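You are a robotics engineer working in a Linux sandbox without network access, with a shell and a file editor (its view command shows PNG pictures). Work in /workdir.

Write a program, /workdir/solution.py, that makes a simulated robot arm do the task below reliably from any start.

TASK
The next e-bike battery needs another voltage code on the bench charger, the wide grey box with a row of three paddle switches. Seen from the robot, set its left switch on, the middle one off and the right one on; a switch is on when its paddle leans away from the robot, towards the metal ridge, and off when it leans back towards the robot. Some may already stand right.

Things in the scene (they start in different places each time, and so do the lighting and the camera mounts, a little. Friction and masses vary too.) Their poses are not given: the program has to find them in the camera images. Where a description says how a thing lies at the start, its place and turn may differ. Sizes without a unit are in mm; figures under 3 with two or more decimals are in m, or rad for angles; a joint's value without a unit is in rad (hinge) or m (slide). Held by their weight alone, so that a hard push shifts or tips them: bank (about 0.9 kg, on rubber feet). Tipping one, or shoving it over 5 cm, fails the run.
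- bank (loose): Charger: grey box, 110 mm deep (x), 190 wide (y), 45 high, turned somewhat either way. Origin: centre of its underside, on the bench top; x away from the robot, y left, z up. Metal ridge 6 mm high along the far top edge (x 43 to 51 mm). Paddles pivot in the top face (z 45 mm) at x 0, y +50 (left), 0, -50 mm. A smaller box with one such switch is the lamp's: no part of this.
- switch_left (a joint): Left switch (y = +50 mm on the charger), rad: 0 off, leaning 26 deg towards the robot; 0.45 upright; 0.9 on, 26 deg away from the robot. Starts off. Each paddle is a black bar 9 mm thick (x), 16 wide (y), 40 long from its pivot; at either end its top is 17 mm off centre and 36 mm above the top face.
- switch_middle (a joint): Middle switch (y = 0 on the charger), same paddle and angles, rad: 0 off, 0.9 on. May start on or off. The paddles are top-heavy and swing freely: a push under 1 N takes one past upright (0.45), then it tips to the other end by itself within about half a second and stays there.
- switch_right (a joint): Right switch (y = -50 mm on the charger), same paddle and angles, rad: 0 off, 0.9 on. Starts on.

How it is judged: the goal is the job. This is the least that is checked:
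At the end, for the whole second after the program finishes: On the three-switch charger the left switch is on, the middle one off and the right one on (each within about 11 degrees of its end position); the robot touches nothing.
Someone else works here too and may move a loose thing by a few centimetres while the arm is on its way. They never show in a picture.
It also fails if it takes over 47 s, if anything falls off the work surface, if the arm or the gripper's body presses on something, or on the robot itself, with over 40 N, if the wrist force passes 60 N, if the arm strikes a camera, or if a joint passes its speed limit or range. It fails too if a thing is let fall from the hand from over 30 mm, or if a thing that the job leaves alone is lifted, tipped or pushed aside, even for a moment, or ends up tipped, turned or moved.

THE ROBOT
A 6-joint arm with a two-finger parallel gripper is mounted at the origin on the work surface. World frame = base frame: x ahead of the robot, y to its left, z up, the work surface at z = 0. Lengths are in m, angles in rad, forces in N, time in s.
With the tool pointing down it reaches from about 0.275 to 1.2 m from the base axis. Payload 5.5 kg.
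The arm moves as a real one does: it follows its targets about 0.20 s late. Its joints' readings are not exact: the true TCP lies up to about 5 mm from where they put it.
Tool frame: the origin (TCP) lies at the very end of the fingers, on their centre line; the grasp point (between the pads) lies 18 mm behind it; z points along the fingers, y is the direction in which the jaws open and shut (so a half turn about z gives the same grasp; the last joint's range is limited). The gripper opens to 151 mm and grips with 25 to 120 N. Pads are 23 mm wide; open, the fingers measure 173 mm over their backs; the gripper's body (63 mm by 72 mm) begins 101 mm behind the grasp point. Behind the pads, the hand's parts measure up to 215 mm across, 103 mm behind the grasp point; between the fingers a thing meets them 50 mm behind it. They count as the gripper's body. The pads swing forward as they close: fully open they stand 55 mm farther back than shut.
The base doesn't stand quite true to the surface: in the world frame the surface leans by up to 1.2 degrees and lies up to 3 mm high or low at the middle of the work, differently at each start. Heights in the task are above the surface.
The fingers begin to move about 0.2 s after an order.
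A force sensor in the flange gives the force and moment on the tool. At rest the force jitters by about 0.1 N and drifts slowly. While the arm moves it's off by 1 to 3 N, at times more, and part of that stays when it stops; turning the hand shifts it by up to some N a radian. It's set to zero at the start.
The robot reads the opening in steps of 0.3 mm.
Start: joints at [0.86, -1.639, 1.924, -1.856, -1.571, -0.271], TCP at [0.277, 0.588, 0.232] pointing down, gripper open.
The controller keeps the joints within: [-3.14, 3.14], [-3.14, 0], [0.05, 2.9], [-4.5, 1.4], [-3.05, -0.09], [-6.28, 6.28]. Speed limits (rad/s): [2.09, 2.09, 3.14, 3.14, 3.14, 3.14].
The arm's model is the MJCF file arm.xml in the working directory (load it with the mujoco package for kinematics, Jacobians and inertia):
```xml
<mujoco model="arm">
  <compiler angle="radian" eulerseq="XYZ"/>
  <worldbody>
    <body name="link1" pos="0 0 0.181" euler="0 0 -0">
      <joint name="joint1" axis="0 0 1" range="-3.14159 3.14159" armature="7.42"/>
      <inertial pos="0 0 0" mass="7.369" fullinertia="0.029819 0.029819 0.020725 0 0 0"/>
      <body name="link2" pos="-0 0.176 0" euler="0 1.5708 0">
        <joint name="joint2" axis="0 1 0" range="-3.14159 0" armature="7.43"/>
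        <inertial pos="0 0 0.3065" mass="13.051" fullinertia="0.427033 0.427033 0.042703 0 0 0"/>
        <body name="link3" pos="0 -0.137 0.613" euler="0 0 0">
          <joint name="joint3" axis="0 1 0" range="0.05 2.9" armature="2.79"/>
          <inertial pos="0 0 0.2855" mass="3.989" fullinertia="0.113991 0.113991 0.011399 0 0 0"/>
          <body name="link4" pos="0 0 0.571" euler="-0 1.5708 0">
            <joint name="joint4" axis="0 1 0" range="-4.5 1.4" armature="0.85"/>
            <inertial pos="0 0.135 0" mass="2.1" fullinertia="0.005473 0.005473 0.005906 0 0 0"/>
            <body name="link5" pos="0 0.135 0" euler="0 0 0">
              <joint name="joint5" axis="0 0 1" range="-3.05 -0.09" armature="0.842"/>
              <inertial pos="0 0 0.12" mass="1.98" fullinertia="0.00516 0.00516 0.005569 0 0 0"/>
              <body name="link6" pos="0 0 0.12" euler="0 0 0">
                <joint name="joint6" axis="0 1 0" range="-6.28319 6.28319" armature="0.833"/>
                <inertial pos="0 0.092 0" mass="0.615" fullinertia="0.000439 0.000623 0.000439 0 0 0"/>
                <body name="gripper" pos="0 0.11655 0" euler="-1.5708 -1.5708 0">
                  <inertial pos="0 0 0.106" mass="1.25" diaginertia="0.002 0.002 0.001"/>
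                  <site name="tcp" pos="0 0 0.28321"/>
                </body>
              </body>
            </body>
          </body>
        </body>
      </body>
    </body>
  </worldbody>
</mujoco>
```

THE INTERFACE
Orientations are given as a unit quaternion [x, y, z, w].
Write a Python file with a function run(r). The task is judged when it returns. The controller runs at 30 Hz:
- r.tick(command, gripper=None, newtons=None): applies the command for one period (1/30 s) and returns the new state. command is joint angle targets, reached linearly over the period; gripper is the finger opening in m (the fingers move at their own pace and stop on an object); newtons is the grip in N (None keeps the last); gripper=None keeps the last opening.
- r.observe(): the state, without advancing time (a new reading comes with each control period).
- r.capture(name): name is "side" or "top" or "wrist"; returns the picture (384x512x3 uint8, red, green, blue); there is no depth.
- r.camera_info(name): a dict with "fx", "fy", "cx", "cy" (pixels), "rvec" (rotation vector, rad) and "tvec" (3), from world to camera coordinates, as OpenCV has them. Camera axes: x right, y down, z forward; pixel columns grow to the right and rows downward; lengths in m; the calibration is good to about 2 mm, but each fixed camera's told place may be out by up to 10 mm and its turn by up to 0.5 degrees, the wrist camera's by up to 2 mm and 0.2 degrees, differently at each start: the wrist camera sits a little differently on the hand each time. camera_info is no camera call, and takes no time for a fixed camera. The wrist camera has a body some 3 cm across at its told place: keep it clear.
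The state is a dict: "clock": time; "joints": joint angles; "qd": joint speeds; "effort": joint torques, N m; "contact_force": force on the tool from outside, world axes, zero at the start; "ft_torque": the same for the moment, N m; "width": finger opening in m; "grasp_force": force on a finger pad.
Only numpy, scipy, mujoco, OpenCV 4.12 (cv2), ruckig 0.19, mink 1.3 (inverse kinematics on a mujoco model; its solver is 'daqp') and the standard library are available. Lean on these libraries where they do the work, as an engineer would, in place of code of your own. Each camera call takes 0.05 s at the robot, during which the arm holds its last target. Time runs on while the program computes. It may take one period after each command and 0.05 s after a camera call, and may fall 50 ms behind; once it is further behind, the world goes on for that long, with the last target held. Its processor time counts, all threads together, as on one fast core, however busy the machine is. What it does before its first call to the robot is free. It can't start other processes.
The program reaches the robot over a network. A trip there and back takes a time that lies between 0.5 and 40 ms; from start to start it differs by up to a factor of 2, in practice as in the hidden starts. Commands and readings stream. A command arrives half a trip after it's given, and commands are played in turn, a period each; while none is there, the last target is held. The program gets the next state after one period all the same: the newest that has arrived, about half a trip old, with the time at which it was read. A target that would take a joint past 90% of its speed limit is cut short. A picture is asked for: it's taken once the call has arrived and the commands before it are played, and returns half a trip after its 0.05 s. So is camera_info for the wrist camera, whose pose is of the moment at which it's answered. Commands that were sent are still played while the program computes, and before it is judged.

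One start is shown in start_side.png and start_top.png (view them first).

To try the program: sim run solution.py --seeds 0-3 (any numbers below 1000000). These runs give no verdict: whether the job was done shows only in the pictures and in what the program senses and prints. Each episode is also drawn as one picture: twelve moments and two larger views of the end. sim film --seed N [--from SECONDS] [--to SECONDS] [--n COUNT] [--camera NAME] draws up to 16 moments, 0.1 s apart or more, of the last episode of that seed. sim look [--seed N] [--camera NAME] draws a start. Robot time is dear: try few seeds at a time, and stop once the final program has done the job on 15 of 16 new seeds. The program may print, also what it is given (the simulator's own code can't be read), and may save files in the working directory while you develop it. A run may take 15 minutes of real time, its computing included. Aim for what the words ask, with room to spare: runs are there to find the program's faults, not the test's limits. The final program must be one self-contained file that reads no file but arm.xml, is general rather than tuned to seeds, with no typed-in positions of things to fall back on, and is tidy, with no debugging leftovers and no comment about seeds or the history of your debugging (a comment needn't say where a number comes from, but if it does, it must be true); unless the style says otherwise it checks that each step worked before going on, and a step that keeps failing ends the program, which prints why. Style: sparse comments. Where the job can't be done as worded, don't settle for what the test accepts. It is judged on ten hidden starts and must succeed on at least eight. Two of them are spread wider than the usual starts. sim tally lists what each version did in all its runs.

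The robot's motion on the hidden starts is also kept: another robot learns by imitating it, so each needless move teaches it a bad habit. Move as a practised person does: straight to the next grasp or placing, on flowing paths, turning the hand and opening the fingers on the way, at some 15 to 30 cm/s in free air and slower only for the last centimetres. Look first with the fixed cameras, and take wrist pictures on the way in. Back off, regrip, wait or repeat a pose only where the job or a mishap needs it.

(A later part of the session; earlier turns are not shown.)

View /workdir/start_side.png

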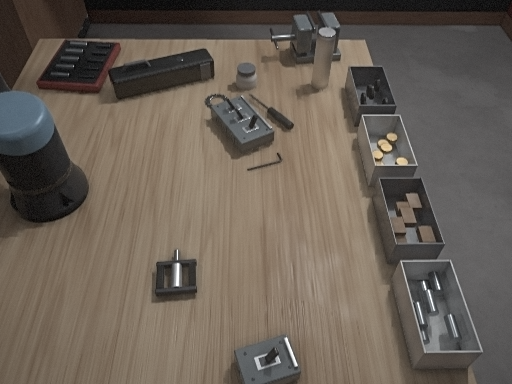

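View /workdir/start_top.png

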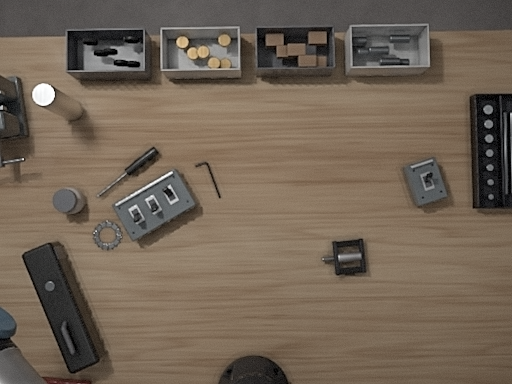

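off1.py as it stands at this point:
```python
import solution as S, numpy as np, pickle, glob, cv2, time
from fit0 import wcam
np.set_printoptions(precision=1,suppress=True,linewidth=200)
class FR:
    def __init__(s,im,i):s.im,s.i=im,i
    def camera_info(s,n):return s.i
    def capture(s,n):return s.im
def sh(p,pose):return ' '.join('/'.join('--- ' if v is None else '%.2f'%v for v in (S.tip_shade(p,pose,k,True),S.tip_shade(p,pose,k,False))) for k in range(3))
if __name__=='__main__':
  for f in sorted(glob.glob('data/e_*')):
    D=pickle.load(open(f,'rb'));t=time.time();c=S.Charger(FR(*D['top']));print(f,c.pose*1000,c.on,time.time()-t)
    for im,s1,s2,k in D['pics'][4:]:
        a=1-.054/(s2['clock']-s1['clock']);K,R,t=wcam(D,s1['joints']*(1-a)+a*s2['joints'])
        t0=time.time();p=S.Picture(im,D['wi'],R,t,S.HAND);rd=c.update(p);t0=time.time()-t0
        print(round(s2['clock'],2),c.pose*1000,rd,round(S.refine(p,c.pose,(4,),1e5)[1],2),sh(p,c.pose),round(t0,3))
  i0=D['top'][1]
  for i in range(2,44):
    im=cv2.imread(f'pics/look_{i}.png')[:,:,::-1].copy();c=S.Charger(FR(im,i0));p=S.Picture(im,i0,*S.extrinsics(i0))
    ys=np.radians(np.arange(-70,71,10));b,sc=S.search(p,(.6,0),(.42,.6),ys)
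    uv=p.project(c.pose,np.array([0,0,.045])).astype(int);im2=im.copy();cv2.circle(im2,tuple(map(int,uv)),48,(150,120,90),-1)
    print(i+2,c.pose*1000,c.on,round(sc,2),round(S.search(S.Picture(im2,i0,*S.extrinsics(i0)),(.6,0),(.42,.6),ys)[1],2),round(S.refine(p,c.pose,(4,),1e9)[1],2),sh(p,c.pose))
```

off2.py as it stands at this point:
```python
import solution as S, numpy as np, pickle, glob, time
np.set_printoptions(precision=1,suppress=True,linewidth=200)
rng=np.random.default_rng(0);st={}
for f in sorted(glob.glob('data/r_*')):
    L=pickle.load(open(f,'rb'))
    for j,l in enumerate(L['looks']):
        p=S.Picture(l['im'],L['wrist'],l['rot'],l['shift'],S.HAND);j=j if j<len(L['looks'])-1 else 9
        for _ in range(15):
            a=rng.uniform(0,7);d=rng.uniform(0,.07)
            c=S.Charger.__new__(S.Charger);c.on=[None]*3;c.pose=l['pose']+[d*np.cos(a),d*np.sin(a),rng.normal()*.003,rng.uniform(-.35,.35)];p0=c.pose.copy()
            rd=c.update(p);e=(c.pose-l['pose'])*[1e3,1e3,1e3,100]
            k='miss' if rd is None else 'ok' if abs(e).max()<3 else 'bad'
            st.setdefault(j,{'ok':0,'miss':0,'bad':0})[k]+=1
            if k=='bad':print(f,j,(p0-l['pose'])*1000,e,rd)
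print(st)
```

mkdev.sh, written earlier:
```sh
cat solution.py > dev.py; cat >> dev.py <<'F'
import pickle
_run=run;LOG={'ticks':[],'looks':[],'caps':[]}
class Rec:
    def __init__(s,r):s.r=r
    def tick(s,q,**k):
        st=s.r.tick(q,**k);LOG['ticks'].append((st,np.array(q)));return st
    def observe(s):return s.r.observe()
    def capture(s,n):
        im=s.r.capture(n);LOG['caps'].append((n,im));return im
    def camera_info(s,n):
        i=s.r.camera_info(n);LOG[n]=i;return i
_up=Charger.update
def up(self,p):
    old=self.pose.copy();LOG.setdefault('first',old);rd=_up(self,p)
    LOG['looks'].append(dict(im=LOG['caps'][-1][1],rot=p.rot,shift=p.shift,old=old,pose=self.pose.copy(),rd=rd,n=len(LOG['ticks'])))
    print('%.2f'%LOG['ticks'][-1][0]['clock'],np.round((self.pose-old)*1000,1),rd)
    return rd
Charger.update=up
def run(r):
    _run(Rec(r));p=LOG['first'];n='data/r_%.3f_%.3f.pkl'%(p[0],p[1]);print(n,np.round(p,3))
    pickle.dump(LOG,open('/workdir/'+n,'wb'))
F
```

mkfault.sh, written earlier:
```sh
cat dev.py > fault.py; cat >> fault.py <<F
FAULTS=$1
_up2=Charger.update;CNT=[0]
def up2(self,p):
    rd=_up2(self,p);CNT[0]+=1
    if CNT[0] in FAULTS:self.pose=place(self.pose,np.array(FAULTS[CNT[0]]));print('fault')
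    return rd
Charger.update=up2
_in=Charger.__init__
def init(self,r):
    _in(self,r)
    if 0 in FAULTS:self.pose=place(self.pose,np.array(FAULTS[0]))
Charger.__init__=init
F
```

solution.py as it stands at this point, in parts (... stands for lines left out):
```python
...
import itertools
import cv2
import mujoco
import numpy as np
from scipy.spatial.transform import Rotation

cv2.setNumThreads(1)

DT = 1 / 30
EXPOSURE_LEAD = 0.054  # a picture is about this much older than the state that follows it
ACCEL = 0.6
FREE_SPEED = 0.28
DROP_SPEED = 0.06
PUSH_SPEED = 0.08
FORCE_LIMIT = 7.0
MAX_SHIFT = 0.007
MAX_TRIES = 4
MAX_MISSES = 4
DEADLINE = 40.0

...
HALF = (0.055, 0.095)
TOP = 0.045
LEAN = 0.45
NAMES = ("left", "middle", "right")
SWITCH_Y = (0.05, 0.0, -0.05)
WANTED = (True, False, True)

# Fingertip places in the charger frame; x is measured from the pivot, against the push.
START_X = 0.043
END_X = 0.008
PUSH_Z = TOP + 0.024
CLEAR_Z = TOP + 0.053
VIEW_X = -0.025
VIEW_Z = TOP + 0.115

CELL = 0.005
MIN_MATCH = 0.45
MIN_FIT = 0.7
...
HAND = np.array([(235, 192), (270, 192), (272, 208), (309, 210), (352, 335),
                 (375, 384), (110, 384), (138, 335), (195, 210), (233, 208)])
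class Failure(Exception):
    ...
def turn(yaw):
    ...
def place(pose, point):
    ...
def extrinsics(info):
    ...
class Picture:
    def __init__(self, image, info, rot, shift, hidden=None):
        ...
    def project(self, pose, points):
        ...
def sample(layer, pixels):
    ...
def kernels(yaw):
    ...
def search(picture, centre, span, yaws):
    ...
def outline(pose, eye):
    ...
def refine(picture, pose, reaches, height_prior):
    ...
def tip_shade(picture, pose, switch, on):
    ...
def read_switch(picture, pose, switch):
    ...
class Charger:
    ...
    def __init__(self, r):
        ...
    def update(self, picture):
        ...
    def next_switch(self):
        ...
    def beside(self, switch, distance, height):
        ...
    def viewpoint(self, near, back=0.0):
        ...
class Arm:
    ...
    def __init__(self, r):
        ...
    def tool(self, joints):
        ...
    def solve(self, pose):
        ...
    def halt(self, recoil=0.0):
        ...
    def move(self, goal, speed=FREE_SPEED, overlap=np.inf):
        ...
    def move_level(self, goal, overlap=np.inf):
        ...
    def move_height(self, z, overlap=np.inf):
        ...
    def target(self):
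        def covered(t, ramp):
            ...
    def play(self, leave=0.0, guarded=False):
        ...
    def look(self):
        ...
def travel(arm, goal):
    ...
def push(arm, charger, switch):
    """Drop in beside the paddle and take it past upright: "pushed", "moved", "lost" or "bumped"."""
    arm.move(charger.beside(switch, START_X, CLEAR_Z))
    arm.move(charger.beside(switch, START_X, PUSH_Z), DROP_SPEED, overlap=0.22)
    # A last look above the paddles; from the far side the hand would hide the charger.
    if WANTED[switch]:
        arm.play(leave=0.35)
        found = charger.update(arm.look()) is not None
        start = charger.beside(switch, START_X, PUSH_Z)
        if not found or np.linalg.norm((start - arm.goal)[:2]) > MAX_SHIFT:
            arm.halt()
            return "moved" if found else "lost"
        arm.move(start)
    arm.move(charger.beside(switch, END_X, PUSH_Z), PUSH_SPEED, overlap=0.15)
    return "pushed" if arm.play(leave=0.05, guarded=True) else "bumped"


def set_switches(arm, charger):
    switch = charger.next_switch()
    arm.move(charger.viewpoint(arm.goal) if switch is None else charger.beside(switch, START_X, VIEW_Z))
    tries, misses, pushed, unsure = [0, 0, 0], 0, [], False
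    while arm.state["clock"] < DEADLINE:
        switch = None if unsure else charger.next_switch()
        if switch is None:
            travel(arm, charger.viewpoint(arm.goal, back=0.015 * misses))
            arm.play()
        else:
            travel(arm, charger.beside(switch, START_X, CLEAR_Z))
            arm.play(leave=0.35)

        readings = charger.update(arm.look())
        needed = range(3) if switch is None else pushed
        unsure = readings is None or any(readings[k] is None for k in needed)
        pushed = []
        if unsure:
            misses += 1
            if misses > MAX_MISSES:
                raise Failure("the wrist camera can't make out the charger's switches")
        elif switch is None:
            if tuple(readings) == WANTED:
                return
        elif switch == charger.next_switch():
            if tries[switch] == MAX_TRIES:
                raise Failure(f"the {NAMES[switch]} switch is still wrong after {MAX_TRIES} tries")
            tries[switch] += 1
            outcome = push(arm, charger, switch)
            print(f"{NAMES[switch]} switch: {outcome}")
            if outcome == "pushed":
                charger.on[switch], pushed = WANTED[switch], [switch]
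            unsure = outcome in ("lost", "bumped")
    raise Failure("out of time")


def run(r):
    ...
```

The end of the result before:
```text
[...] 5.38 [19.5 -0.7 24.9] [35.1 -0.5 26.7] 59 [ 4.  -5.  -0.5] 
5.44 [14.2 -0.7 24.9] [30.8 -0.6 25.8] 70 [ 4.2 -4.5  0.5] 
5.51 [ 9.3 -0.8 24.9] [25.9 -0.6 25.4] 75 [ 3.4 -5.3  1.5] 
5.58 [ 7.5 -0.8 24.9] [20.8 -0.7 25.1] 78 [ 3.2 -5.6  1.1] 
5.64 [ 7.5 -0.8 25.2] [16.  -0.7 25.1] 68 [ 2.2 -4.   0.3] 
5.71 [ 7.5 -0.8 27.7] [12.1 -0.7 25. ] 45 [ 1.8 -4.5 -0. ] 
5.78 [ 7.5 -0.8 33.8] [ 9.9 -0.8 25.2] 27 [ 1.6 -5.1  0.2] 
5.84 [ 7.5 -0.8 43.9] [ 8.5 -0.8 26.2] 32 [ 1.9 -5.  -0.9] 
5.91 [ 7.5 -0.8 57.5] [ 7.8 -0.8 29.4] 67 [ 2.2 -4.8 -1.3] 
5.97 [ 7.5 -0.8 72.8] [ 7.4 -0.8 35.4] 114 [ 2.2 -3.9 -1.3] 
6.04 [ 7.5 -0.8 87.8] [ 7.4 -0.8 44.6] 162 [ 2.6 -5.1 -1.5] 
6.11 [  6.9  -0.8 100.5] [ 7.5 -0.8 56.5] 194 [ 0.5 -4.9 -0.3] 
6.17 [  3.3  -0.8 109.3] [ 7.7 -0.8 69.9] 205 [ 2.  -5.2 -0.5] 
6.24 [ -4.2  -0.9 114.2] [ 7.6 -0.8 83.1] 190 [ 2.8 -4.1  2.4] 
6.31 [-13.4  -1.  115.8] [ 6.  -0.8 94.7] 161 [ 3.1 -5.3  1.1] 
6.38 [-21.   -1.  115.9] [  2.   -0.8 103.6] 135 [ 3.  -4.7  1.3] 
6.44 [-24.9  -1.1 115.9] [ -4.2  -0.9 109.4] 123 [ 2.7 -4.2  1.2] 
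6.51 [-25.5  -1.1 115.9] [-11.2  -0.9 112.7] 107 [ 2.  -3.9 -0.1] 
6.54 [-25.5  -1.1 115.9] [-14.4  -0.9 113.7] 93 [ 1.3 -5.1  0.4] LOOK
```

```bash
cd /workdir; python - <<'E'
s=open('solution.py').read()
s=s.replace("DROP_SPEED = 0.06\nPUSH_SPEED = 0.08","NEAR_SPEED = 0.08").replace("DROP_SPEED","NEAR_SPEED").replace("PUSH_SPEED","NEAR_SPEED")
s=s.replace("        arm.play(leave=0.35)\n        found","        arm.play(leave=0.3)\n        found").replace("START_X = 0.043","START_X = 0.047")
open('solution.py','w').write(s)
E
sh mkdev.sh; sh mkfault.sh '{}'; cat >> fault.py <<'E'
_push=push
def push(a,c,k):
    global FORCE_LIMIT
    FORCE_LIMIT=1.0 if CNT[0]==1 else 7.0
    return _push(a,c,k)
E
sim run fault.py --seeds 6 | grep -v drawn
python - <<'E'
import solution as S, numpy as np, pickle, glob
both=[];one=[];fits=[]
for f in sorted(glob.glob('data/r_*')):
    L=pickle.load(open(f,'rb'))
    for l in L['looks']:
        p=S.Picture(l['im'],L['wrist'],l['rot'],l['shift'],S.HAND);fits.append(S.refine(p,l['pose'],(4,),1e5)[1])
        for k in range(3):
            a,b=(S.tip_shade(p,l['pose'],k,s) for s in(True,False))
            if a and b:both.append(max(a,b)/min(a,b))
            elif a or b:one.append(a or b)
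print(len(both),np.sort(both)[:10].round(2),np.sort(one).round(2),np.sort(fits)[:6].round(2))
E
cat solution.py
```

```text
seed 6: ran (9.68 s, 0.05 s of it while the program computed)
  peaks (forces smoothed over 0.04 s; joint_speed as a share of its limit): {'wrist_N': 4.29, 'joint_speed': 0.23}
  printed:
    2.71 [ 5.3 -0.4 -0.   0.9] [False, True, True]
    3.12 [0.  0.3 0.7 0.1] [False, True, True]
    left switch: bumped
    3.98 [-0.3 -0.   0.3  4.4] [False, True, True]
    4.36 [-0.7  0.3 -0.9  2.3] [False, True, True]
    4.78 [ 1.  -0.1  1.8 -4.3] [False, True, True]
    left switch: pushed
    6.22 [-0.8 -0.2 -0.9  5.1] [True, True, True]
    middle switch: pushed
    8.29 [-0.3  0.2 -0.9 -1.3] [True, False, True]
    done: left on, middle off, right on
    data/r_0.643_0.045.pkl [ 0.643  0.045 -0.    -0.281]
1 run
166 [1.22 1.29 1.3  1.33 1.41 1.42 1.44 1.45 1.46 1.46] [0.29 0.32 0.33 0.36 0.36 0.38 0.4  0.43 0.45 0.5  0.53 0.55 0.58 0.64
 0.89 0.89 0.93] [0.86 0.91 0.93 0.95 0.96 0.96]
"""Set the charger's switches to on, off, on by tipping the paddles with the shut fingers."""
import itertools

import cv2
import mujoco
import numpy as np
from scipy.spatial.transform import Rotation

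cv2.setNumThreads(1)

DT = 1 / 30
EXPOSURE_LEAD = 0.054  # a picture is about this much older than the state that follows it
ACCEL = 0.6
FREE_SPEED = 0.28
NEAR_SPEED = 0.08
FORCE_LIMIT = 7.0
MAX_SHIFT = 0.007
MAX_TRIES = 4
MAX_MISSES = 4
DEADLINE = 40.0

# Charger frame. Poses are (x, y, z, yaw).
HALF = (0.055, 0.095)
TOP = 0.045
LEAN = 0.45
NAMES = ("left", "middle", "right")
SWITCH_Y = (0.05, 0.0, -0.05)
WANTED = (True, False, True)

# Fingertip places in the charger frame; x is measured from the pivot, against the push.
START_X = 0.047
END_X = 0.008
PUSH_Z = TOP + 0.024
CLEAR_Z = TOP + 0.053
VIEW_X = -0.025
VIEW_Z = TOP + 0.115

CELL = 0.005
MIN_MATCH = 0.45
MIN_FIT = 0.7
# The shut hand's outline in the wrist picture.
HAND = np.array([(235, 192), (270, 192), (272, 208), (309, 210), (352, 335),
                 (375, 384), (110, 384), (138, 335), (195, 210), (233, 208)])


class Failure(Exception):
    pass


def turn(yaw):
    c, s = np.cos(yaw), np.sin(yaw)
    return np.array([[c, -s, 0], [s, c, 0], [0, 0, 1]])


def place(pose, point):
    return np.append(pose[:3] + turn(pose[3]) @ point, pose[3])


def extrinsics(info):
    return Rotation.from_rotvec(info["rvec"]).as_matrix(), np.asarray(info["tvec"])


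class Picture:
    def __init__(self, image, info, rot, shift, hidden=None):
        self.lens = np.array([[info["fx"], 0, info["cx"]], [0, info["fy"], info["cy"]], [0, 0, 1]])
        self.rot, self.shift = rot, shift
        self.eye = -rot.T @ shift
        red, green, blue = cv2.split(cv2.GaussianBlur(image.astype(np.float32), (0, 0), 0.8))
        self.light = red + green + blue + 10
        self.warmth = (red - blue) / self.light
        if hidden is not None:
            mask = cv2.fillPoly(np.zeros(red.shape, np.uint8), [hidden], 1) > 0
            self.light[mask] = self.warmth[mask] = np.nan

    def project(self, pose, points):
        rays = ((points @ turn(pose[3]).T + pose[:3]) @ self.rot.T + self.shift) @ self.lens.T
        return rays[..., :2] / rays[..., 2:]


def sample(layer, pixels):
    return cv2.remap(layer, pixels.astype(np.float32), None, cv2.INTER_LINEAR,
                     borderMode=cv2.BORDER_CONSTANT, borderValue=np.nan)


def kernels(yaw):
    """Contrast filters: the box against the bench, and its face against the three paddles."""
    u, v = np.meshgrid(*[np.arange(-27, 28) * CELL] * 2, indexing="ij")
    x, y = np.cos(yaw) * u + np.sin(yaw) * v, np.cos(yaw) * v - np.sin(yaw) * u
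    rim = np.maximum(abs(x) - HALF[0], abs(y) - HALF[1])
    aside = np.min([abs(y - row) for row in SWITCH_Y], axis=0)
    box, bench = rim < -0.002, (rim > 0.003) & (rim < 0.022)
    paddles = (abs(x) < 0.016) & (aside < 0.006)
    face = (rim < -0.006) & (x < 0.038) & ((abs(x) > 0.028) | (aside > 0.013))
    return [(a / a.sum() - b / b.sum()).astype(np.float32) for a, b in ((box, bench), (face, paddles))]


def search(picture, centre, span, yaws):
    """Best match of the charger in the plane of its top face: (pose, score)."""
    xs, ys = (c + np.arange(-s, s, CELL) for c, s in zip(centre, span))
    grid = np.stack(np.broadcast_arrays(xs[:, None], ys[None], TOP), axis=-1)
    pixels = picture.project(np.zeros(4), grid)
    warmth, light = sample(picture.warmth, pixels), np.log(sample(picture.light, pixels))
    if np.isnan(warmth).all():
        return np.zeros(4), 0.0
    grey = np.clip((float(np.nanpercentile(warmth, 65)) - 0.05 - warmth) / 0.08, 0, 1)
    grey, light = np.nan_to_num(grey, nan=0.3), np.nan_to_num(light, nan=np.nanmedian(light))
    best = np.zeros(4), 0.0
    for yaw in yaws:
        box, paddles = kernels(yaw)
        score = cv2.filter2D(grey, -1, box) * np.clip(0.3 + 2 * cv2.filter2D(light, -1, paddles), 0, 1)
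        _, peak, _, (col, row) = cv2.minMaxLoc(score)
        if peak > best[1]:
            best = np.array([xs[row], ys[col], 0, yaw]), peak
    return best


def outline(pose, eye):
    """Points on those edges of the top face that show against the bench: (points, along, outward)."""
    eye = turn(pose[3]).T @ (eye - pose[:3])
    rows = []
    for (a, b), sign in itertools.product(((0, 1), (1, 0)), (-1, 1)):
        along, outward = np.eye(3)[a], sign * np.eye(3)[b]
        if eye @ outward < HALF[b] + 0.005:
            for s in np.arange(0.006 - HALF[a], HALF[a] - 0.005, 0.004):
                rows.append((s * along + HALF[b] * outward + [0, 0, TOP], along, outward))
    return np.swapaxes(rows, 0, 1)


def refine(picture, pose, reaches, height_prior):
    """Fit the outline to the grey-to-wood edge: (pose, share of it that agrees)."""
    first, pose = pose, pose.copy()
    prior = np.diag([1e4, 1e4, height_prior, 1])
    for reach in reaches:
        points, along, outward = outline(pose, picture.eye)
        pixels = picture.project(pose, points)
        normals = (picture.project(pose, points + 0.001 * along) - pixels)[:, ::-1] * [1, -1]
        sign = np.sign(((picture.project(pose, points + 0.001 * outward) - pixels) * normals).sum(1))
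        normals *= (sign / np.linalg.norm(normals, axis=1))[:, None]

        steps = np.arange(-reach - 2, reach + 2.1, 0.5)
        profile = sample(picture.warmth, pixels[:, None] + steps[:, None] * normals[:, None])
        seen = np.isfinite(profile[:, abs(steps) <= 2]).all(1)
        rise, steps = np.nan_to_num(profile[:, 6:] - profile[:, :-6]), steps[3:-3]
        peak = rise.max(1, keepdims=True)
        mass = np.clip(rise - 0.6 * peak, 0, None) * (abs(steps - steps[rise.argmax(1), None]) < 3)
        offset = mass @ steps / (mass.sum(1) + 1e-9)
        found = seen & (peak[:, 0] > 0.04)
        if found.sum() < 25:
            return pose, 0.0

        jac = np.stack([((picture.project(pose + 1e-4 * axis, points) - pixels) * normals).sum(1)
                        for axis in np.eye(4)], axis=1) / 1e-4
        pull = prior @ (first - pose)
        weight = 1.0 * found
        for _ in range(6):
            step = np.linalg.solve(jac.T * weight @ jac + prior, jac.T * weight @ offset + pull)
            error = offset - jac @ step
            weight = found / (1 + (8 * error / reach) ** 2)
        pose += step
    return pose, (found & (abs(error) < 1.2)).sum() / seen.sum()


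def tip_shade(picture, pose, switch, on):
    """Brightness, relative to the top face, where that paddle's tip would be; None if hidden."""
    angle = LEAN if on else -LEAN
    length, side = np.meshgrid(np.linspace(0.032, 0.038, 4), np.linspace(-0.005, 0.005, 5))
    tip = np.stack([length * np.sin(angle), side + SWITCH_Y[switch], TOP + length * np.cos(angle)], -1)
    x, y = np.meshgrid(np.linspace(-0.045, 0.035, 9), np.linspace(-0.08, 0.08, 17))
    face = np.stack([x, y, np.full_like(x, TOP)], -1)
    tip, face = (sample(picture.light, picture.project(pose, points)) for points in (tip, face))
    if np.isnan(tip).mean() > 0.4:
        return None
    return np.nanmedian(tip) / np.nanmedian(face)


def read_switch(picture, pose, switch):
    """True if on, False if off, None if the picture doesn't tell."""
    on, off = (tip_shade(picture, pose, switch, state) for state in (True, False))
    if on is not None and off is not None:
        return bool(on < off) if max(on, off) > 1.2 * min(on, off) else None
    if on is not None and on < 0.7:
        return True
    if off is not None and off < 0.7:
        return False
    return None


class Charger:
    """What is known of the charger: its pose and the state of each switch."""

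    def __init__(self, r):
        info = r.camera_info("top")
        for _ in range(MAX_MISSES):
            picture = Picture(r.capture("top"), info, *extrinsics(info))
            rough, score = search(picture, (0.6, 0.0), (0.42, 0.6), np.radians(np.arange(-70, 71, 10)))
            if score > MIN_MATCH:
                break
        else:
            raise Failure("the top camera doesn't show the charger")
        pose, fit = refine(picture, rough, (6, 4, 4), 1e9)
        self.pose = pose if fit > 0.5 else rough
        self.on = [read_switch(picture, self.pose, k) for k in range(3)]

    def update(self, picture):
        """Take in a wrist picture; returns each switch's reading, or None if the charger isn't found."""
        reaches = 16, 10, 6, 4, 4
        pose, fit = refine(picture, self.pose, reaches, 1e5)
        if fit < 0.9:
            yaws = self.pose[3] + np.radians(np.arange(-30, 31, 10))
            rough, _ = search(picture, self.pose[:2], (0.22, 0.22), yaws)
            rough[2] = self.pose[2]
            pose, fit = max((pose, fit), refine(picture, rough, reaches, 1e5), key=lambda f: f[1])
        if fit < MIN_FIT or abs(pose[2]) > 0.025:
            return None
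        self.pose = pose
        readings = [read_switch(picture, pose, k) for k in range(3)]
        self.on = [old if new is None else new for old, new in zip(self.on, readings)]
        return readings

    def next_switch(self):
        return next((k for k in range(3) if self.on[k] == (not WANTED[k])), None)

    def beside(self, switch, distance, height):
        """Hand pose on the side of the paddle that it is pushed from."""
        x = -distance if WANTED[switch] else distance
        return place(self.pose, [x, SWITCH_Y[switch], height])

    def viewpoint(self, near, back=0.0):
        y = (turn(self.pose[3]).T @ (near - self.pose)[:3])[1]
        return place(self.pose, [VIEW_X - back, np.clip(y, SWITCH_Y[2], SWITCH_Y[0]), VIEW_Z])


class Arm:
    """Keeps the tool pointing down and plays a sum of overlapping straight strokes."""

    def __init__(self, r):
        self.r = r
        self.model = mujoco.MjModel.from_xml_path("arm.xml")
        self.data = mujoco.MjData(self.model)
        self.state = r.observe()
        self.joints = np.array(self.state["joints"])
        self.wrist = r.camera_info("wrist")
        rot, shift = extrinsics(self.wrist)
        tcp, axes = self.tool(self.joints)
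        self.mount = rot @ axes, rot @ tcp + shift
        self.halt()

    def tool(self, joints):
        self.data.qpos[:] = joints
        mujoco.mj_kinematics(self.model, self.data)
        mujoco.mj_comPos(self.model, self.data)
        return self.data.site_xpos[0].copy(), self.data.site_xmat[0].reshape(3, 3).copy()

    def solve(self, pose):
        wanted = turn(pose[3]) @ np.diag([1, -1, -1])
        joints, jac = self.joints.copy(), np.zeros((6, 6))
        for _ in range(3):
            tcp, axes = self.tool(joints)
            mujoco.mj_jacSite(self.model, self.data, jac[:3], jac[3:], 0)
            error = np.append(pose[:3] - tcp, Rotation.from_matrix(wanted @ axes.T).as_rotvec())
            joints += np.linalg.solve(jac, error)
        low, high = self.model.jnt_range.T
        if (joints < low + 0.02).any() or (joints > high - 0.02).any():
            raise Failure("the charger is out of reach")
        return joints

    def halt(self, recoil=0.0):
        """Drop the plan and aim at where the hand is now, `recoil` higher."""
        tcp, axes = self.tool(self.state["joints"])
        self.goal = np.append(tcp + [0, 0, recoil], np.arctan2(axes[1, 0], axes[0, 0]))
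        self.strokes, self.time, self.end = [], 0.0, 0.0

    def move(self, goal, speed=FREE_SPEED, overlap=np.inf):
        """Add a stroke that begins `overlap` seconds before the others end, or at once."""
        delta = goal - self.goal
        length = np.linalg.norm(delta * [1, 1, 1, 0.15])
        if length < 1e-5:
            return
        ramp = max(min(speed / ACCEL, np.sqrt(length / ACCEL)), 0.12)
        span = max(length / speed, ramp)
        start = max(self.time, self.end - overlap)
        self.strokes.append((delta, start, span, ramp))
        self.goal, self.end = goal, max(self.end, start + span + ramp)

    def move_level(self, goal, overlap=np.inf):
        self.move(np.array([goal[0], goal[1], self.goal[2], goal[3]]), overlap=overlap)

    def move_height(self, z, overlap=np.inf):
        self.move(self.goal + [0, 0, z - self.goal[2], 0], overlap=overlap)

    def target(self):
        def covered(t, ramp):
            if t > ramp:
                return t - ramp / 2
            return max(t - ramp / np.pi * np.sin(np.pi * t / ramp), 0) / 2

        pose = self.goal.copy()
        for delta, start, span, ramp in self.strokes:
            t = self.time - start
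            pose -= delta * (1 - (covered(t, ramp) - covered(t - span, ramp)) / span)
        return pose

    def play(self, leave=0.0, guarded=False):
        """Play until `leave` seconds are left; a guarded play halts on a bump and returns False."""
        baseline = np.array(self.state["contact_force"])
        while self.time < self.end - leave:
            self.time += DT
            self.joints = self.solve(self.target())
            self.state = self.r.tick(self.joints, gripper=0.0, newtons=25)
            if guarded and np.linalg.norm(self.state["contact_force"] - baseline) > FORCE_LIMIT:
                self.halt(recoil=0.015)
                return False
        return True

    def look(self):
        before = self.state
        image = self.r.capture("wrist")
        self.state = after = self.r.observe()
        share = np.clip(1 - EXPOSURE_LEAD / max(after["clock"] - before["clock"], 1e-6), 0, 1)
        tcp, axes = self.tool((1 - share) * np.array(before["joints"]) + share * np.array(after["joints"]))
        rot = self.mount[0] @ axes.T
        return Picture(image, self.wrist, rot, self.mount[1] - rot @ tcp, HAND)


def travel(arm, goal):
    """Up first or down last, with the corner rounded."""
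    if goal[2] > arm.goal[2] + 0.002:
        arm.move_height(goal[2], overlap=0.1)
        arm.move_level(goal, overlap=(arm.end - arm.time) * 0.4)
    else:
        arm.move_level(goal)
        arm.move_height(goal[2], overlap=0.45)


def push(arm, charger, switch):
    """Drop in beside the paddle and take it past upright: "pushed", "moved", "lost" or "bumped"."""
    arm.move(charger.beside(switch, START_X, CLEAR_Z))
    arm.move(charger.beside(switch, START_X, PUSH_Z), NEAR_SPEED, overlap=0.22)
    # A last look above the paddles; from the far side the hand would hide the charger.
    if WANTED[switch]:
        arm.play(leave=0.3)
        found = charger.update(arm.look()) is not None
        start = charger.beside(switch, START_X, PUSH_Z)
        if not found or np.linalg.norm((start - arm.goal)[:2]) > MAX_SHIFT:
            arm.halt()
            return "moved" if found else "lost"
        arm.move(start)
    arm.move(charger.beside(switch, END_X, PUSH_Z), NEAR_SPEED, overlap=0.15)
    return "pushed" if arm.play(leave=0.05, guarded=True) else "bumped"


def set_switches(arm, charger):
    switch = charger.next_switch()
    arm.move(charger.viewpoint(arm.goal) if switch is None else charger.beside(switch, START_X, VIEW_Z))
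    tries, misses, pushed, unsure = [0, 0, 0], 0, [], False
    while arm.state["clock"] < DEADLINE:
        switch = None if unsure else charger.next_switch()
        if switch is None:
            travel(arm, charger.viewpoint(arm.goal, back=0.015 * misses))
            arm.play()
        else:
            travel(arm, charger.beside(switch, START_X, CLEAR_Z))
            arm.play(leave=0.35)

        readings = charger.update(arm.look())
        needed = range(3) if switch is None else pushed
        unsure = readings is None or any(readings[k] is None for k in needed)
        pushed = []
        if unsure:
            misses += 1
            if misses > MAX_MISSES:
                raise Failure("the wrist camera can't make out the charger's switches")
        elif switch is None:
            if tuple(readings) == WANTED:
                return
        elif switch == charger.next_switch():
            if tries[switch] == MAX_TRIES:
                raise Failure(f"the {NAMES[switch]} switch is still wrong after {MAX_TRIES} tries")
            tries[switch] += 1
            outcome = push(arm, charger, switch)
            print(f"{NAMES[switch]} switch: {outcome}")
            if outcome == "pushed":
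                charger.on[switch], pushed = WANTED[switch], [switch]
            unsure = outcome in ("lost", "bumped")
    raise Failure("out of time")


def run(r):
    try:
        arm = Arm(r)
        charger = Charger(r)
        set_switches(arm, charger)
        print("done: left on, middle off, right on")
    except Failure as reason:
        print(f"stopped: {reason}")
```

```bash
cd /workdir; cat > low.py <<'E'
import solution as S, numpy as np, pickle, glob, cv2
C=[]
for f in sorted(glob.glob('data/r_*')):
    L=pickle.load(open(f,'rb'))
    for j,l in enumerate(L['looks']):
        p=S.Picture(l['im'],L['wrist'],l['rot'],l['shift'],S.HAND)
        for k in range(3):
            a,b=(S.tip_shade(p,l['pose'],k,s) for s in(True,False))
            if a and b:C.append((max(a,b)/min(a,b),f,j,k,a,b,p,l))
C.sort(key=lambda c:c[0]);T=[]
for r,f,j,k,a,b,p,l in C[:12]:
    print(round(r,2),f,j,k,round(a,2),round(b,2))
    u,v=p.project(l['pose'],np.array([0,S.SWITCH_Y[k],.06])).astype(int)
    t=cv2.resize(l['im'][v-35:v+35,u-35:u+35,::-1],None,fx=5,fy=5,interpolation=cv2.INTER_CUBIC)
    for s in(1,-1):
        q=(p.project(l['pose'],np.array([s*.035*np.sin(.45),S.SWITCH_Y[k],.045+.035*np.cos(.45)]))-[u-35,v-35]+.5)*5
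        cv2.circle(t,tuple(q.astype(int).tolist()),3,(0,255,0) if s>0 else(0,0,255),-1)
    T.append(t)
cv2.imwrite('pics/m.png',np.vstack([np.hstack(T[i:i+4]) for i in(0,4,8)]))
E
python low.py
```

View /workdir/pics/m.png

```text
1.22 data/r_0.656_-0.049.pkl 0 1 0.83 1.02
1.29 data/r_0.566_-0.056.pkl 0 1 1.15 0.9
1.3 data/r_0.656_-0.049.pkl 0 2 0.78 1.02
1.33 data/r_0.656_-0.049.pkl 3 2 0.77 1.03
1.41 data/r_0.656_-0.049.pkl 3 1 0.72 1.02
1.42 data/r_0.609_0.200.pkl 2 0 0.75 1.07
1.44 data/r_0.656_-0.049.pkl 1 2 0.72 1.03
1.45 data/r_0.656_-0.049.pkl 2 2 0.71 1.03
1.46 data/r_0.656_-0.049.pkl 4 2 0.7 1.02
1.46 data/r_0.656_-0.049.pkl 1 1 0.68 1.0
1.48 data/r_0.656_-0.049.pkl 2 1 0.67 0.99
1.5 data/r_0.656_-0.049.pkl 5 2 0.7 1.05
```

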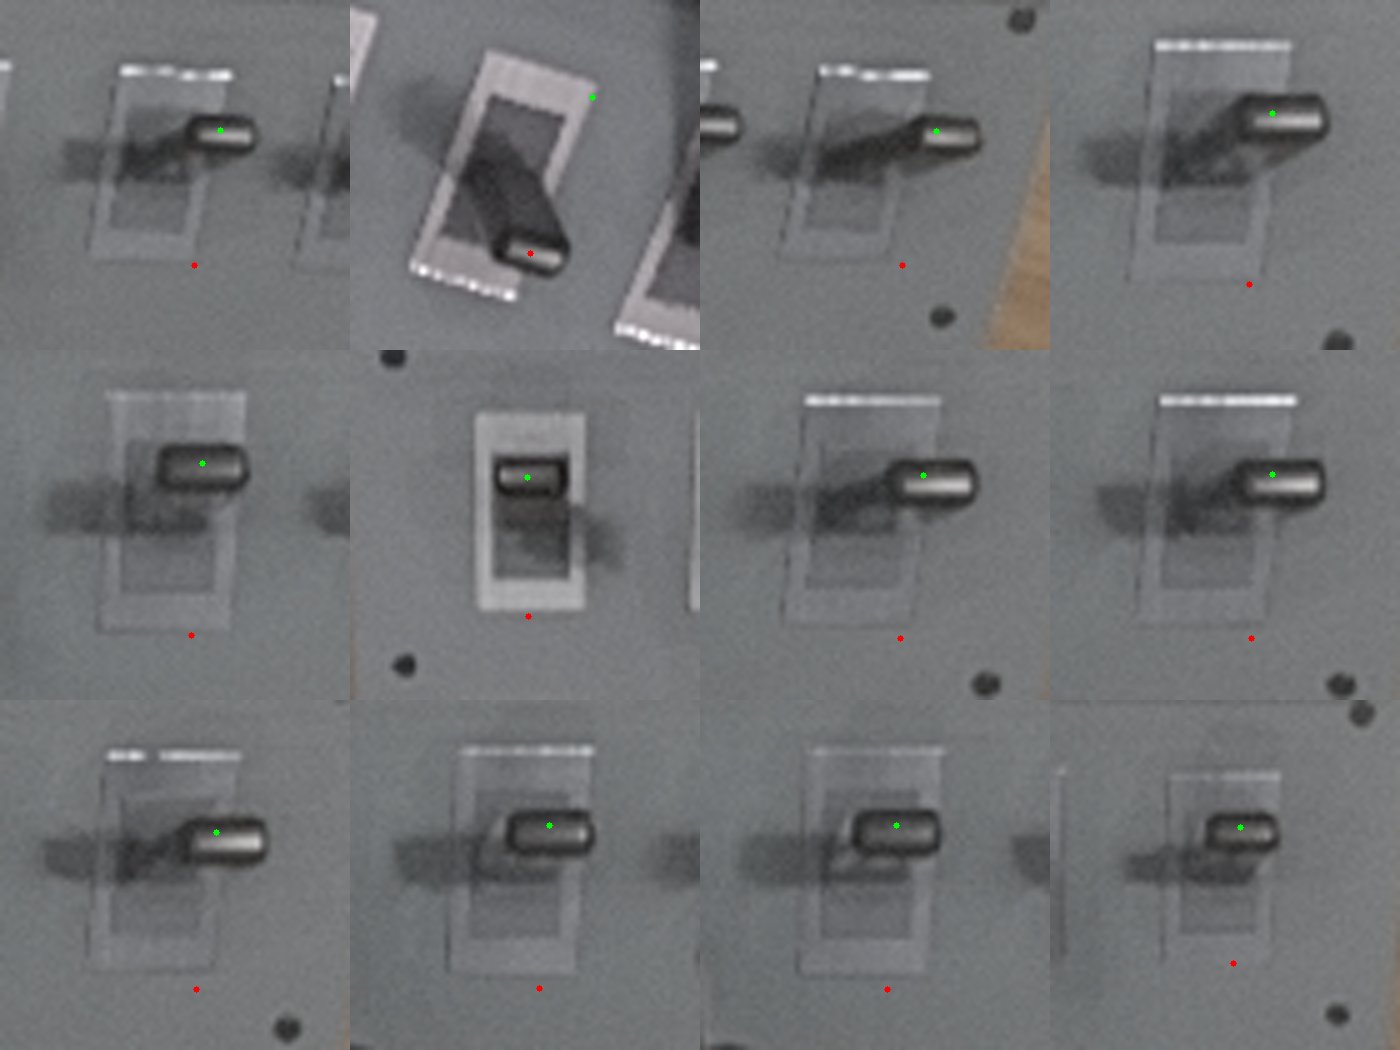

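```bash
cd /workdir; cat > tune.py <<'E'
import solution as S, numpy as np, pickle, glob, cv2, warnings
from off1 import FR
C=[];T=[]
for f in sorted(glob.glob('data/r_*')):
    L=pickle.load(open(f,'rb'))
    tp=S.Picture(L['caps'][0][1],L['top'],*S.extrinsics(L['top']));tpose=S.Charger(FR(L['caps'][0][1],L['top'])).pose
    for k in range(3):T.append((tp,tpose,k,L['looks'][0]['rd'][k]))
    for j,l in enumerate(L['looks']):
        p=S.Picture(l['im'],L['wrist'],l['rot'],l['shift'],S.HAND)
        for k in range(3):
            C.append((p,l['pose'],k,bool(l['rd'][k])))
def shade(picture,pose,k,on,l0,th,w,pc):
    a=S.LEAN if on else -S.LEAN
    l,s,t=(g.reshape(-1,3) for g in np.meshgrid(np.linspace(l0,.038,4),np.linspace(-w,w,7),np.linspace(-th,th,3)))
    tip=np.stack([l*np.sin(a)+t*np.cos(a),s+S.SWITCH_Y[k],S.TOP+l*np.cos(a)-t*np.sin(a)],-1)
    x, y = np.meshgrid(np.linspace(-0.045, 0.035, 9), np.linspace(-0.08, 0.08, 17))
    face = np.stack([x, y, np.full_like(x, S.TOP)], -1)
    tip, face = (S.sample(picture.light, picture.project(pose, points)) for points in (tip, face))
    if np.isnan(tip).mean()>.4:return np.nan
    return np.nanpercentile(tip,pc)/np.nanmedian(face)
for l0,th,w in((.032,0,.005),(.032,.003,.007),(.028,.003,.007),(.032,.004,.0075),(.028,.004,.0075)):
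  for pc in(50,25,12):
    o=[]
    for D in(C,T):
        v=np.array([(shade(p,po,k,s,l0,th,w,pc),shade(p,po,k,not s,l0,th,w,pc)) for p,po,k,s in D])
        o+=[np.sort(v[:,1]/v[:,0])[:3].round(2),'true max %.2f false min %.2f'%(np.nanmax(v[:,0]),np.nanmin(v[:,1]))]
    print(l0,th,w,pc,*o)
E
python tune.py
```

```text
0.032 0 0.005 50 [1.2 1.3 1.3] true max 0.90 false min 0.70 [1.9 1.9 1.9] true max 0.64 false min 0.85
0.032 0 0.005 25 [1.2 1.4 1.5] true max 0.81 false min 0.66 [2. 2. 2.] true max 0.58 false min 0.79
0.032 0 0.005 12 [1.5 1.5 1.5] true max 0.65 false min 0.64 [2. 2. 2.] true max 0.55 false min 0.77
0.032 0.003 0.007 50 [1.3 1.3 1.4] true max 0.78 false min 0.72 [1.6 1.7 1.7] true max 0.76 false min 0.86
0.032 0.003 0.007 25 [1.5 1.5 1.5] true max 0.67 false min 0.68 [1.9 1.9 1.9] true max 0.57 false min 0.79
0.032 0.003 0.007 12 [1.6 1.6 1.7] true max 0.59 false min 0.62 [1.8 1.8 1.9] true max 0.52 false min 0.73
0.028 0.003 0.007 50 [1.4 1.4 1.4] true max 0.75 false min 0.71 [1.6 1.7 1.8] true max 0.71 false min 0.84
0.028 0.003 0.007 25 [1.6 1.7 1.7] true max 0.61 false min 0.66 [1.8 1.8 1.9] true max 0.54 false min 0.76
0.028 0.003 0.007 12 [1.6 1.6 1.6] true max 0.55 false min 0.58 [1.8 1.8 1.8] true max 0.51 false min 0.72
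0.032 0.004 0.0075 50 [1.3 1.3 1.3] true max 0.79 false min 0.74 [1.6 1.6 1.6] true max 0.80 false min 0.86
0.032 0.004 0.0075 25 [1.5 1.6 1.6] true max 0.62 false min 0.66 [1.8 1.9 1.9] true max 0.57 false min 0.79
0.032 0.004 0.0075 12 [1.5 1.5 1.6] true max 0.57 false min 0.52 [1.8 1.8 1.8] true max 0.52 false min 0.73
0.028 0.004 0.0075 50 [1.3 1.4 1.4] true max 0.76 false min 0.72 [1.6 1.6 1.7] true max 0.76 false min 0.85
0.028 0.004 0.0075 25 [1.5 1.6 1.6] true max 0.60 false min 0.65 [1.7 1.8 1.8] true max 0.55 false min 0.76
0.028 0.004 0.0075 12 [1.5 1.6 1.6] true max 0.55 false min 0.49 [1.8 1.8 1.8] true max 0.50 false min 0.72
```

```bash
cd /workdir; python - <<'E'
s=open('solution.py').read()
a=s.index('    angle = LEAN if on');b=s.index('    x, y = np.meshgrid(np.linspace(-0.045')
s=s[:a]+'''    lean = Rotation.from_rotvec([0, LEAN if on else -LEAN, 0]).as_matrix()
    bar = np.mgrid[-0.003:0.003:3j, -0.007:0.007:7j, 0.028:0.038:4j].reshape(3, 21, 4).T
    tip = bar @ lean.T + [0, SWITCH_Y[switch], TOP]
'''+s[b:]
s=s.replace("    return np.nanmedian(tip) / np.nanmedian(face)","    # The darkest quarter leaves out glints on the rounded tip.\n    return np.nanpercentile(tip, 25) / np.nanmedian(face)")
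s=s.replace("on < 0.7:","on < DARK:").replace("off < 0.7:","off < DARK:").replace("MIN_FIT = 0.7\n","MIN_FIT = 0.7\nDARK = 0.65\n").replace("VIEW_X = -0.025","VIEW_X = -0.03")
s=s.replace("# Fingertip places in the charger frame; x is measured from the pivot, against the push.","# Fingertip places in the charger frame; START_X and END_X are distances short of the pivot.")
open('solution.py','w').write(s)
E
python - <<'E'
import solution as S, numpy as np, pickle, glob
n=0
for f in sorted(glob.glob('data/r_*')):
    L=pickle.load(open(f,'rb'))
    for j,l in enumerate(L['looks']):
        p=S.Picture(l['im'],L['wrist'],l['rot'],l['shift'],S.HAND);rd=[S.read_switch(p,l['pose'],k) for k in range(3)];n+=1
        if rd!=l['rd']:print(f,j,rd,l['rd'])
    assert all(S.tip_shade(p,l['pose'],k,s) for k in range(3) for s in(0,1))
print(n,'checked')
E
python off2.py | tail -3; sim run solution.py --seeds 100-107
```

```text
61 checked
data/r_0.656_-0.049.pkl 0 [-46.5  16.   -4.6 260.9] [-0.9 -3.2 -4.3  0. ] [False, True, True]
data/r_0.656_-0.049.pkl 0 [  65.6    3.2   -5.3 -341.7] [-1.1 -3.9 -5.2 -0. ] [False, True, True]
{0: {'ok': 213, 'miss': 0, 'bad': 12}, 1: {'ok': 225, 'miss': 0, 'bad': 0}, 2: {'ok': 105, 'miss': 0, 'bad': 0}, 9: {'ok': 225, 'miss': 0, 'bad': 0}, 3: {'ok': 45, 'miss': 0, 'bad': 0}, 4: {'ok': 45, 'miss': 0, 'bad': 0}, 5: {'ok': 30, 'miss': 0, 'bad': 0}, 6: {'ok': 15, 'miss': 0, 'bad': 0}}
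seed 100: ran (5.63 s)
  peaks (forces smoothed over 0.04 s; joint_speed as a share of its limit): {'wrist_N': 1.91, 'joint_speed': 0.27}
  printed:
    left switch: pushed
    done: left on, middle off, right on
seed 101: ran (8.33 s)
  peaks (forces smoothed over 0.04 s; joint_speed as a share of its limit): {'wrist_N': 1.92, 'joint_speed': 0.3}
  printed:
    left switch: pushed
    middle switch: pushed
    done: left on, middle off, right on
seed 102: ran (8.02 s, 0.05 s of it while the program computed)
  peaks (forces smoothed over 0.04 s; joint_speed as a share of its limit): {'wrist_N': 1.89, 'joint_speed': 0.3}
  printed:
    left switch: pushed
    middle switch: pushed
    done: left on, middle off, right on
seed 103: ran (5.89 s)
  peaks (forces smoothed over 0.04 s; joint_speed as a share of its limit): {'wrist_N': 1.94, 'joint_speed': 0.34}
  printed:
    left switch: pushed
    done: left on, middle off, right on
seed 104: ran (7.85 s)
  peaks (forces smoothed over 0.04 s; joint_speed as a share of its limit): {'wrist_N': 1.87, 'joint_speed': 0.24}
  printed:
    left switch: pushed
    middle switch: pushed
    done: left on, middle off, right on
seed 105: ran (5.82 s)
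  peaks (forces smoothed over 0.04 s; joint_speed as a share of its limit): {'wrist_N': 1.82, 'joint_speed': 0.23}
  printed:
    left switch: pushed
    done: left on, middle off, right on
seed 106: ran (8.51 s)
  peaks (forces smoothed over 0.04 s; joint_speed as a share of its limit): {'wrist_N': 1.97, 'joint_speed': 0.3}
  printed:
    left switch: pushed
    middle switch: pushed
    done: left on, middle off, right on
seed 107: ran (8.06 s)
  peaks (forces smoothed over 0.04 s; joint_speed as a share of its limit): {'wrist_N': 1.98, 'joint_speed': 0.27}
  printed:
    left switch: pushed
    middle switch: pushed
    done: left on, middle off, right on
seed 100 drawn, picture: /workdir/pics/film_35_100.png
seed 101 drawn, picture: /workdir/pics/film_35_101.png
seed 102 drawn, picture: /workdir/pics/film_35_102.png
seed 103 drawn, picture: /workdir/pics/film_35_103.png
seed 104 drawn, picture: /workdir/pics/film_35_104.png
seed 105 drawn, picture: /workdir/pics/film_35_105.png
seed 106 drawn, picture: /workdir/pics/film_35_106.png
seed 107 drawn, picture: /workdir/pics/film_35_107.png
8 run
```

```bash
cd /workdir; sim run solution.py --seeds 108-115 | grep -v drawn; python - <<'E'
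import cv2,glob,numpy as np
T=[]
for s in range(100,116):
    im=cv2.imread(glob.glob(f'pics/film_*_{s}.png')[0])[675:,:600][40:280,110:510].copy()
    cv2.putText(im,str(s),(5,20),0,.7,(0,255,255),2);T.append(im)
cv2.imwrite('pics/m.png',np.vstack([np.hstack(T[i:i+4]) for i in range(0,16,4)]))
E
sim tally
```

View /workdir/pics/m.png

```text
seed 108: ran (8.14 s)
  peaks (forces smoothed over 0.04 s; joint_speed as a share of its limit): {'wrist_N': 1.91, 'joint_speed': 0.26}
  printed:
    left switch: pushed
    middle switch: pushed
    done: left on, middle off, right on
seed 109: ran (5.55 s)
  peaks (forces smoothed over 0.04 s; joint_speed as a share of its limit): {'wrist_N': 1.9, 'joint_speed': 0.22}
  printed:
    left switch: pushed
    done: left on, middle off, right on
seed 110: ran (6.21 s)
  peaks (forces smoothed over 0.04 s; joint_speed as a share of its limit): {'wrist_N': 1.97, 'joint_speed': 0.31}
  printed:
    left switch: pushed
    done: left on, middle off, right on
seed 111: ran (6.35 s)
  peaks (forces smoothed over 0.04 s; joint_speed as a share of its limit): {'wrist_N': 1.93, 'joint_speed': 0.29}
  printed:
    left switch: pushed
    done: left on, middle off, right on
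seed 112: ran (5.96 s)
  peaks (forces smoothed over 0.04 s; joint_speed as a share of its limit): {'wrist_N': 1.9, 'joint_speed': 0.23}
  printed:
    left switch: pushed
    done: left on, middle off, right on
seed 113: ran (6.48 s)
  peaks (forces smoothed over 0.04 s; joint_speed as a share of its limit): {'wrist_N': 1.98, 'joint_speed': 0.3}
  printed:
    left switch: pushed
    done: left on, middle off, right on
seed 114: ran (8.71 s)
  peaks (forces smoothed over 0.04 s; joint_speed as a share of its limit): {'wrist_N': 1.96, 'joint_speed': 0.34}
  printed:
    left switch: pushed
    middle switch: pushed
    done: left on, middle off, right on
seed 115: ran (6.1 s)
  peaks (forces smoothed over 0.04 s; joint_speed as a share of its limit): {'wrist_N': 1.95, 'joint_speed': 0.28}
  printed:
    left switch: pushed
    done: left on, middle off, right on
8 run
version 1, grab.py: 4 runs, on seeds 0-3; peak wrist force 0 N, highest fall 0 mm, largest shift of a thing to be left alone 0 mm
version 2, explore.py: 4 runs, on seeds 0-3; peak wrist force 3 N, highest fall 0 mm, largest shift of a thing to be left alone 0 mm
version 3, dev.py: 4 runs, on seeds 0-3; peak wrist force 2 N, highest fall 0 mm, largest shift of a thing to be left alone 0 mm
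version 4, dev.py: 8 runs, on seeds 4-11; peak wrist force 2 N, highest fall 0 mm, largest shift of a thing to be left alone 0 mm
version 5, dev.py: 2 runs, on seeds 12-13; peak wrist force 2 N, highest fall 0 mm, largest shift of a thing to be left alone 0 mm
version 6, fault.py: 1 runs, on seeds 14; peak wrist force 2 N, highest fall 0 mm, largest shift of a thing to be left alone 0 mm
version 7, fault.py: 1 runs, on seeds 5; peak wrist force 2 N, highest fall 0 mm, largest shift of a thing to be left alone 0 mm
version 8, fault.py: 1 runs, on seeds 6; peak wrist force 64 N, highest fall 0 mm, largest shift of a thing to be left alone 0 mm
version 9, fault.py: 1 runs, on seeds 6; peak wrist force 66 N, highest fall 0 mm, largest shift of a thing to be left alone 0 mm
version 10, fault.py: 1 runs, on seeds 6; peak wrist force 4 N, highest fall 0 mm, largest shift of a thing to be left alone 0 mm
version 11, solution.py as it stands: 16 runs, on seeds 100-115; peak wrist force 2 N, highest fall 0 mm, largest shift of a thing to be left alone 0 mm
```

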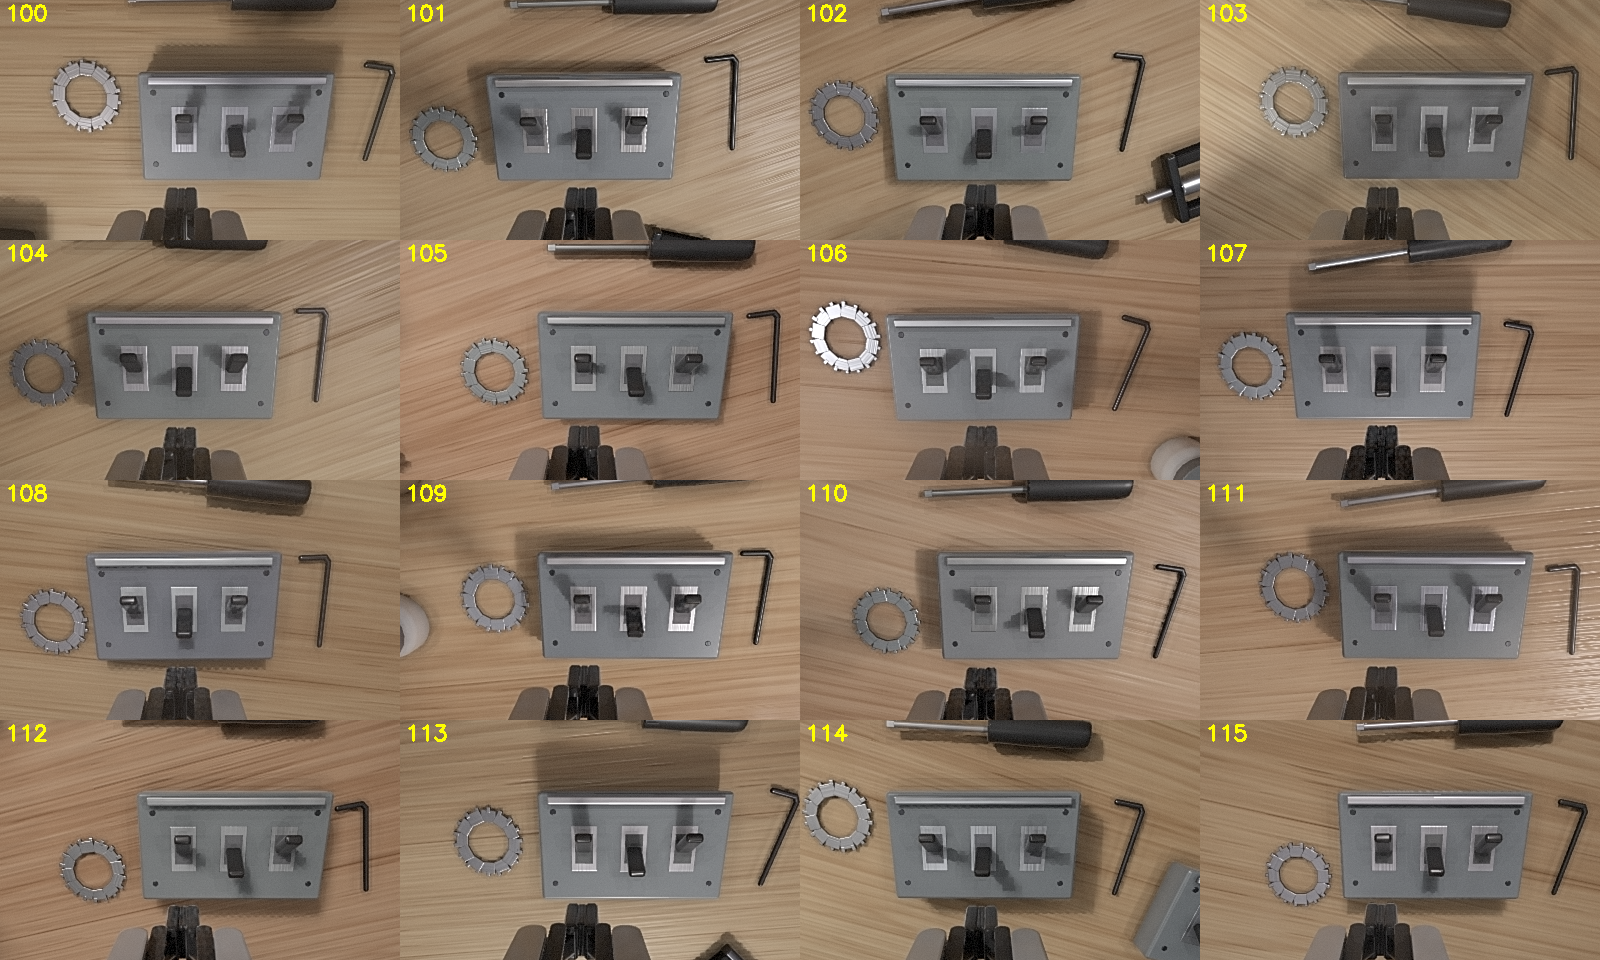

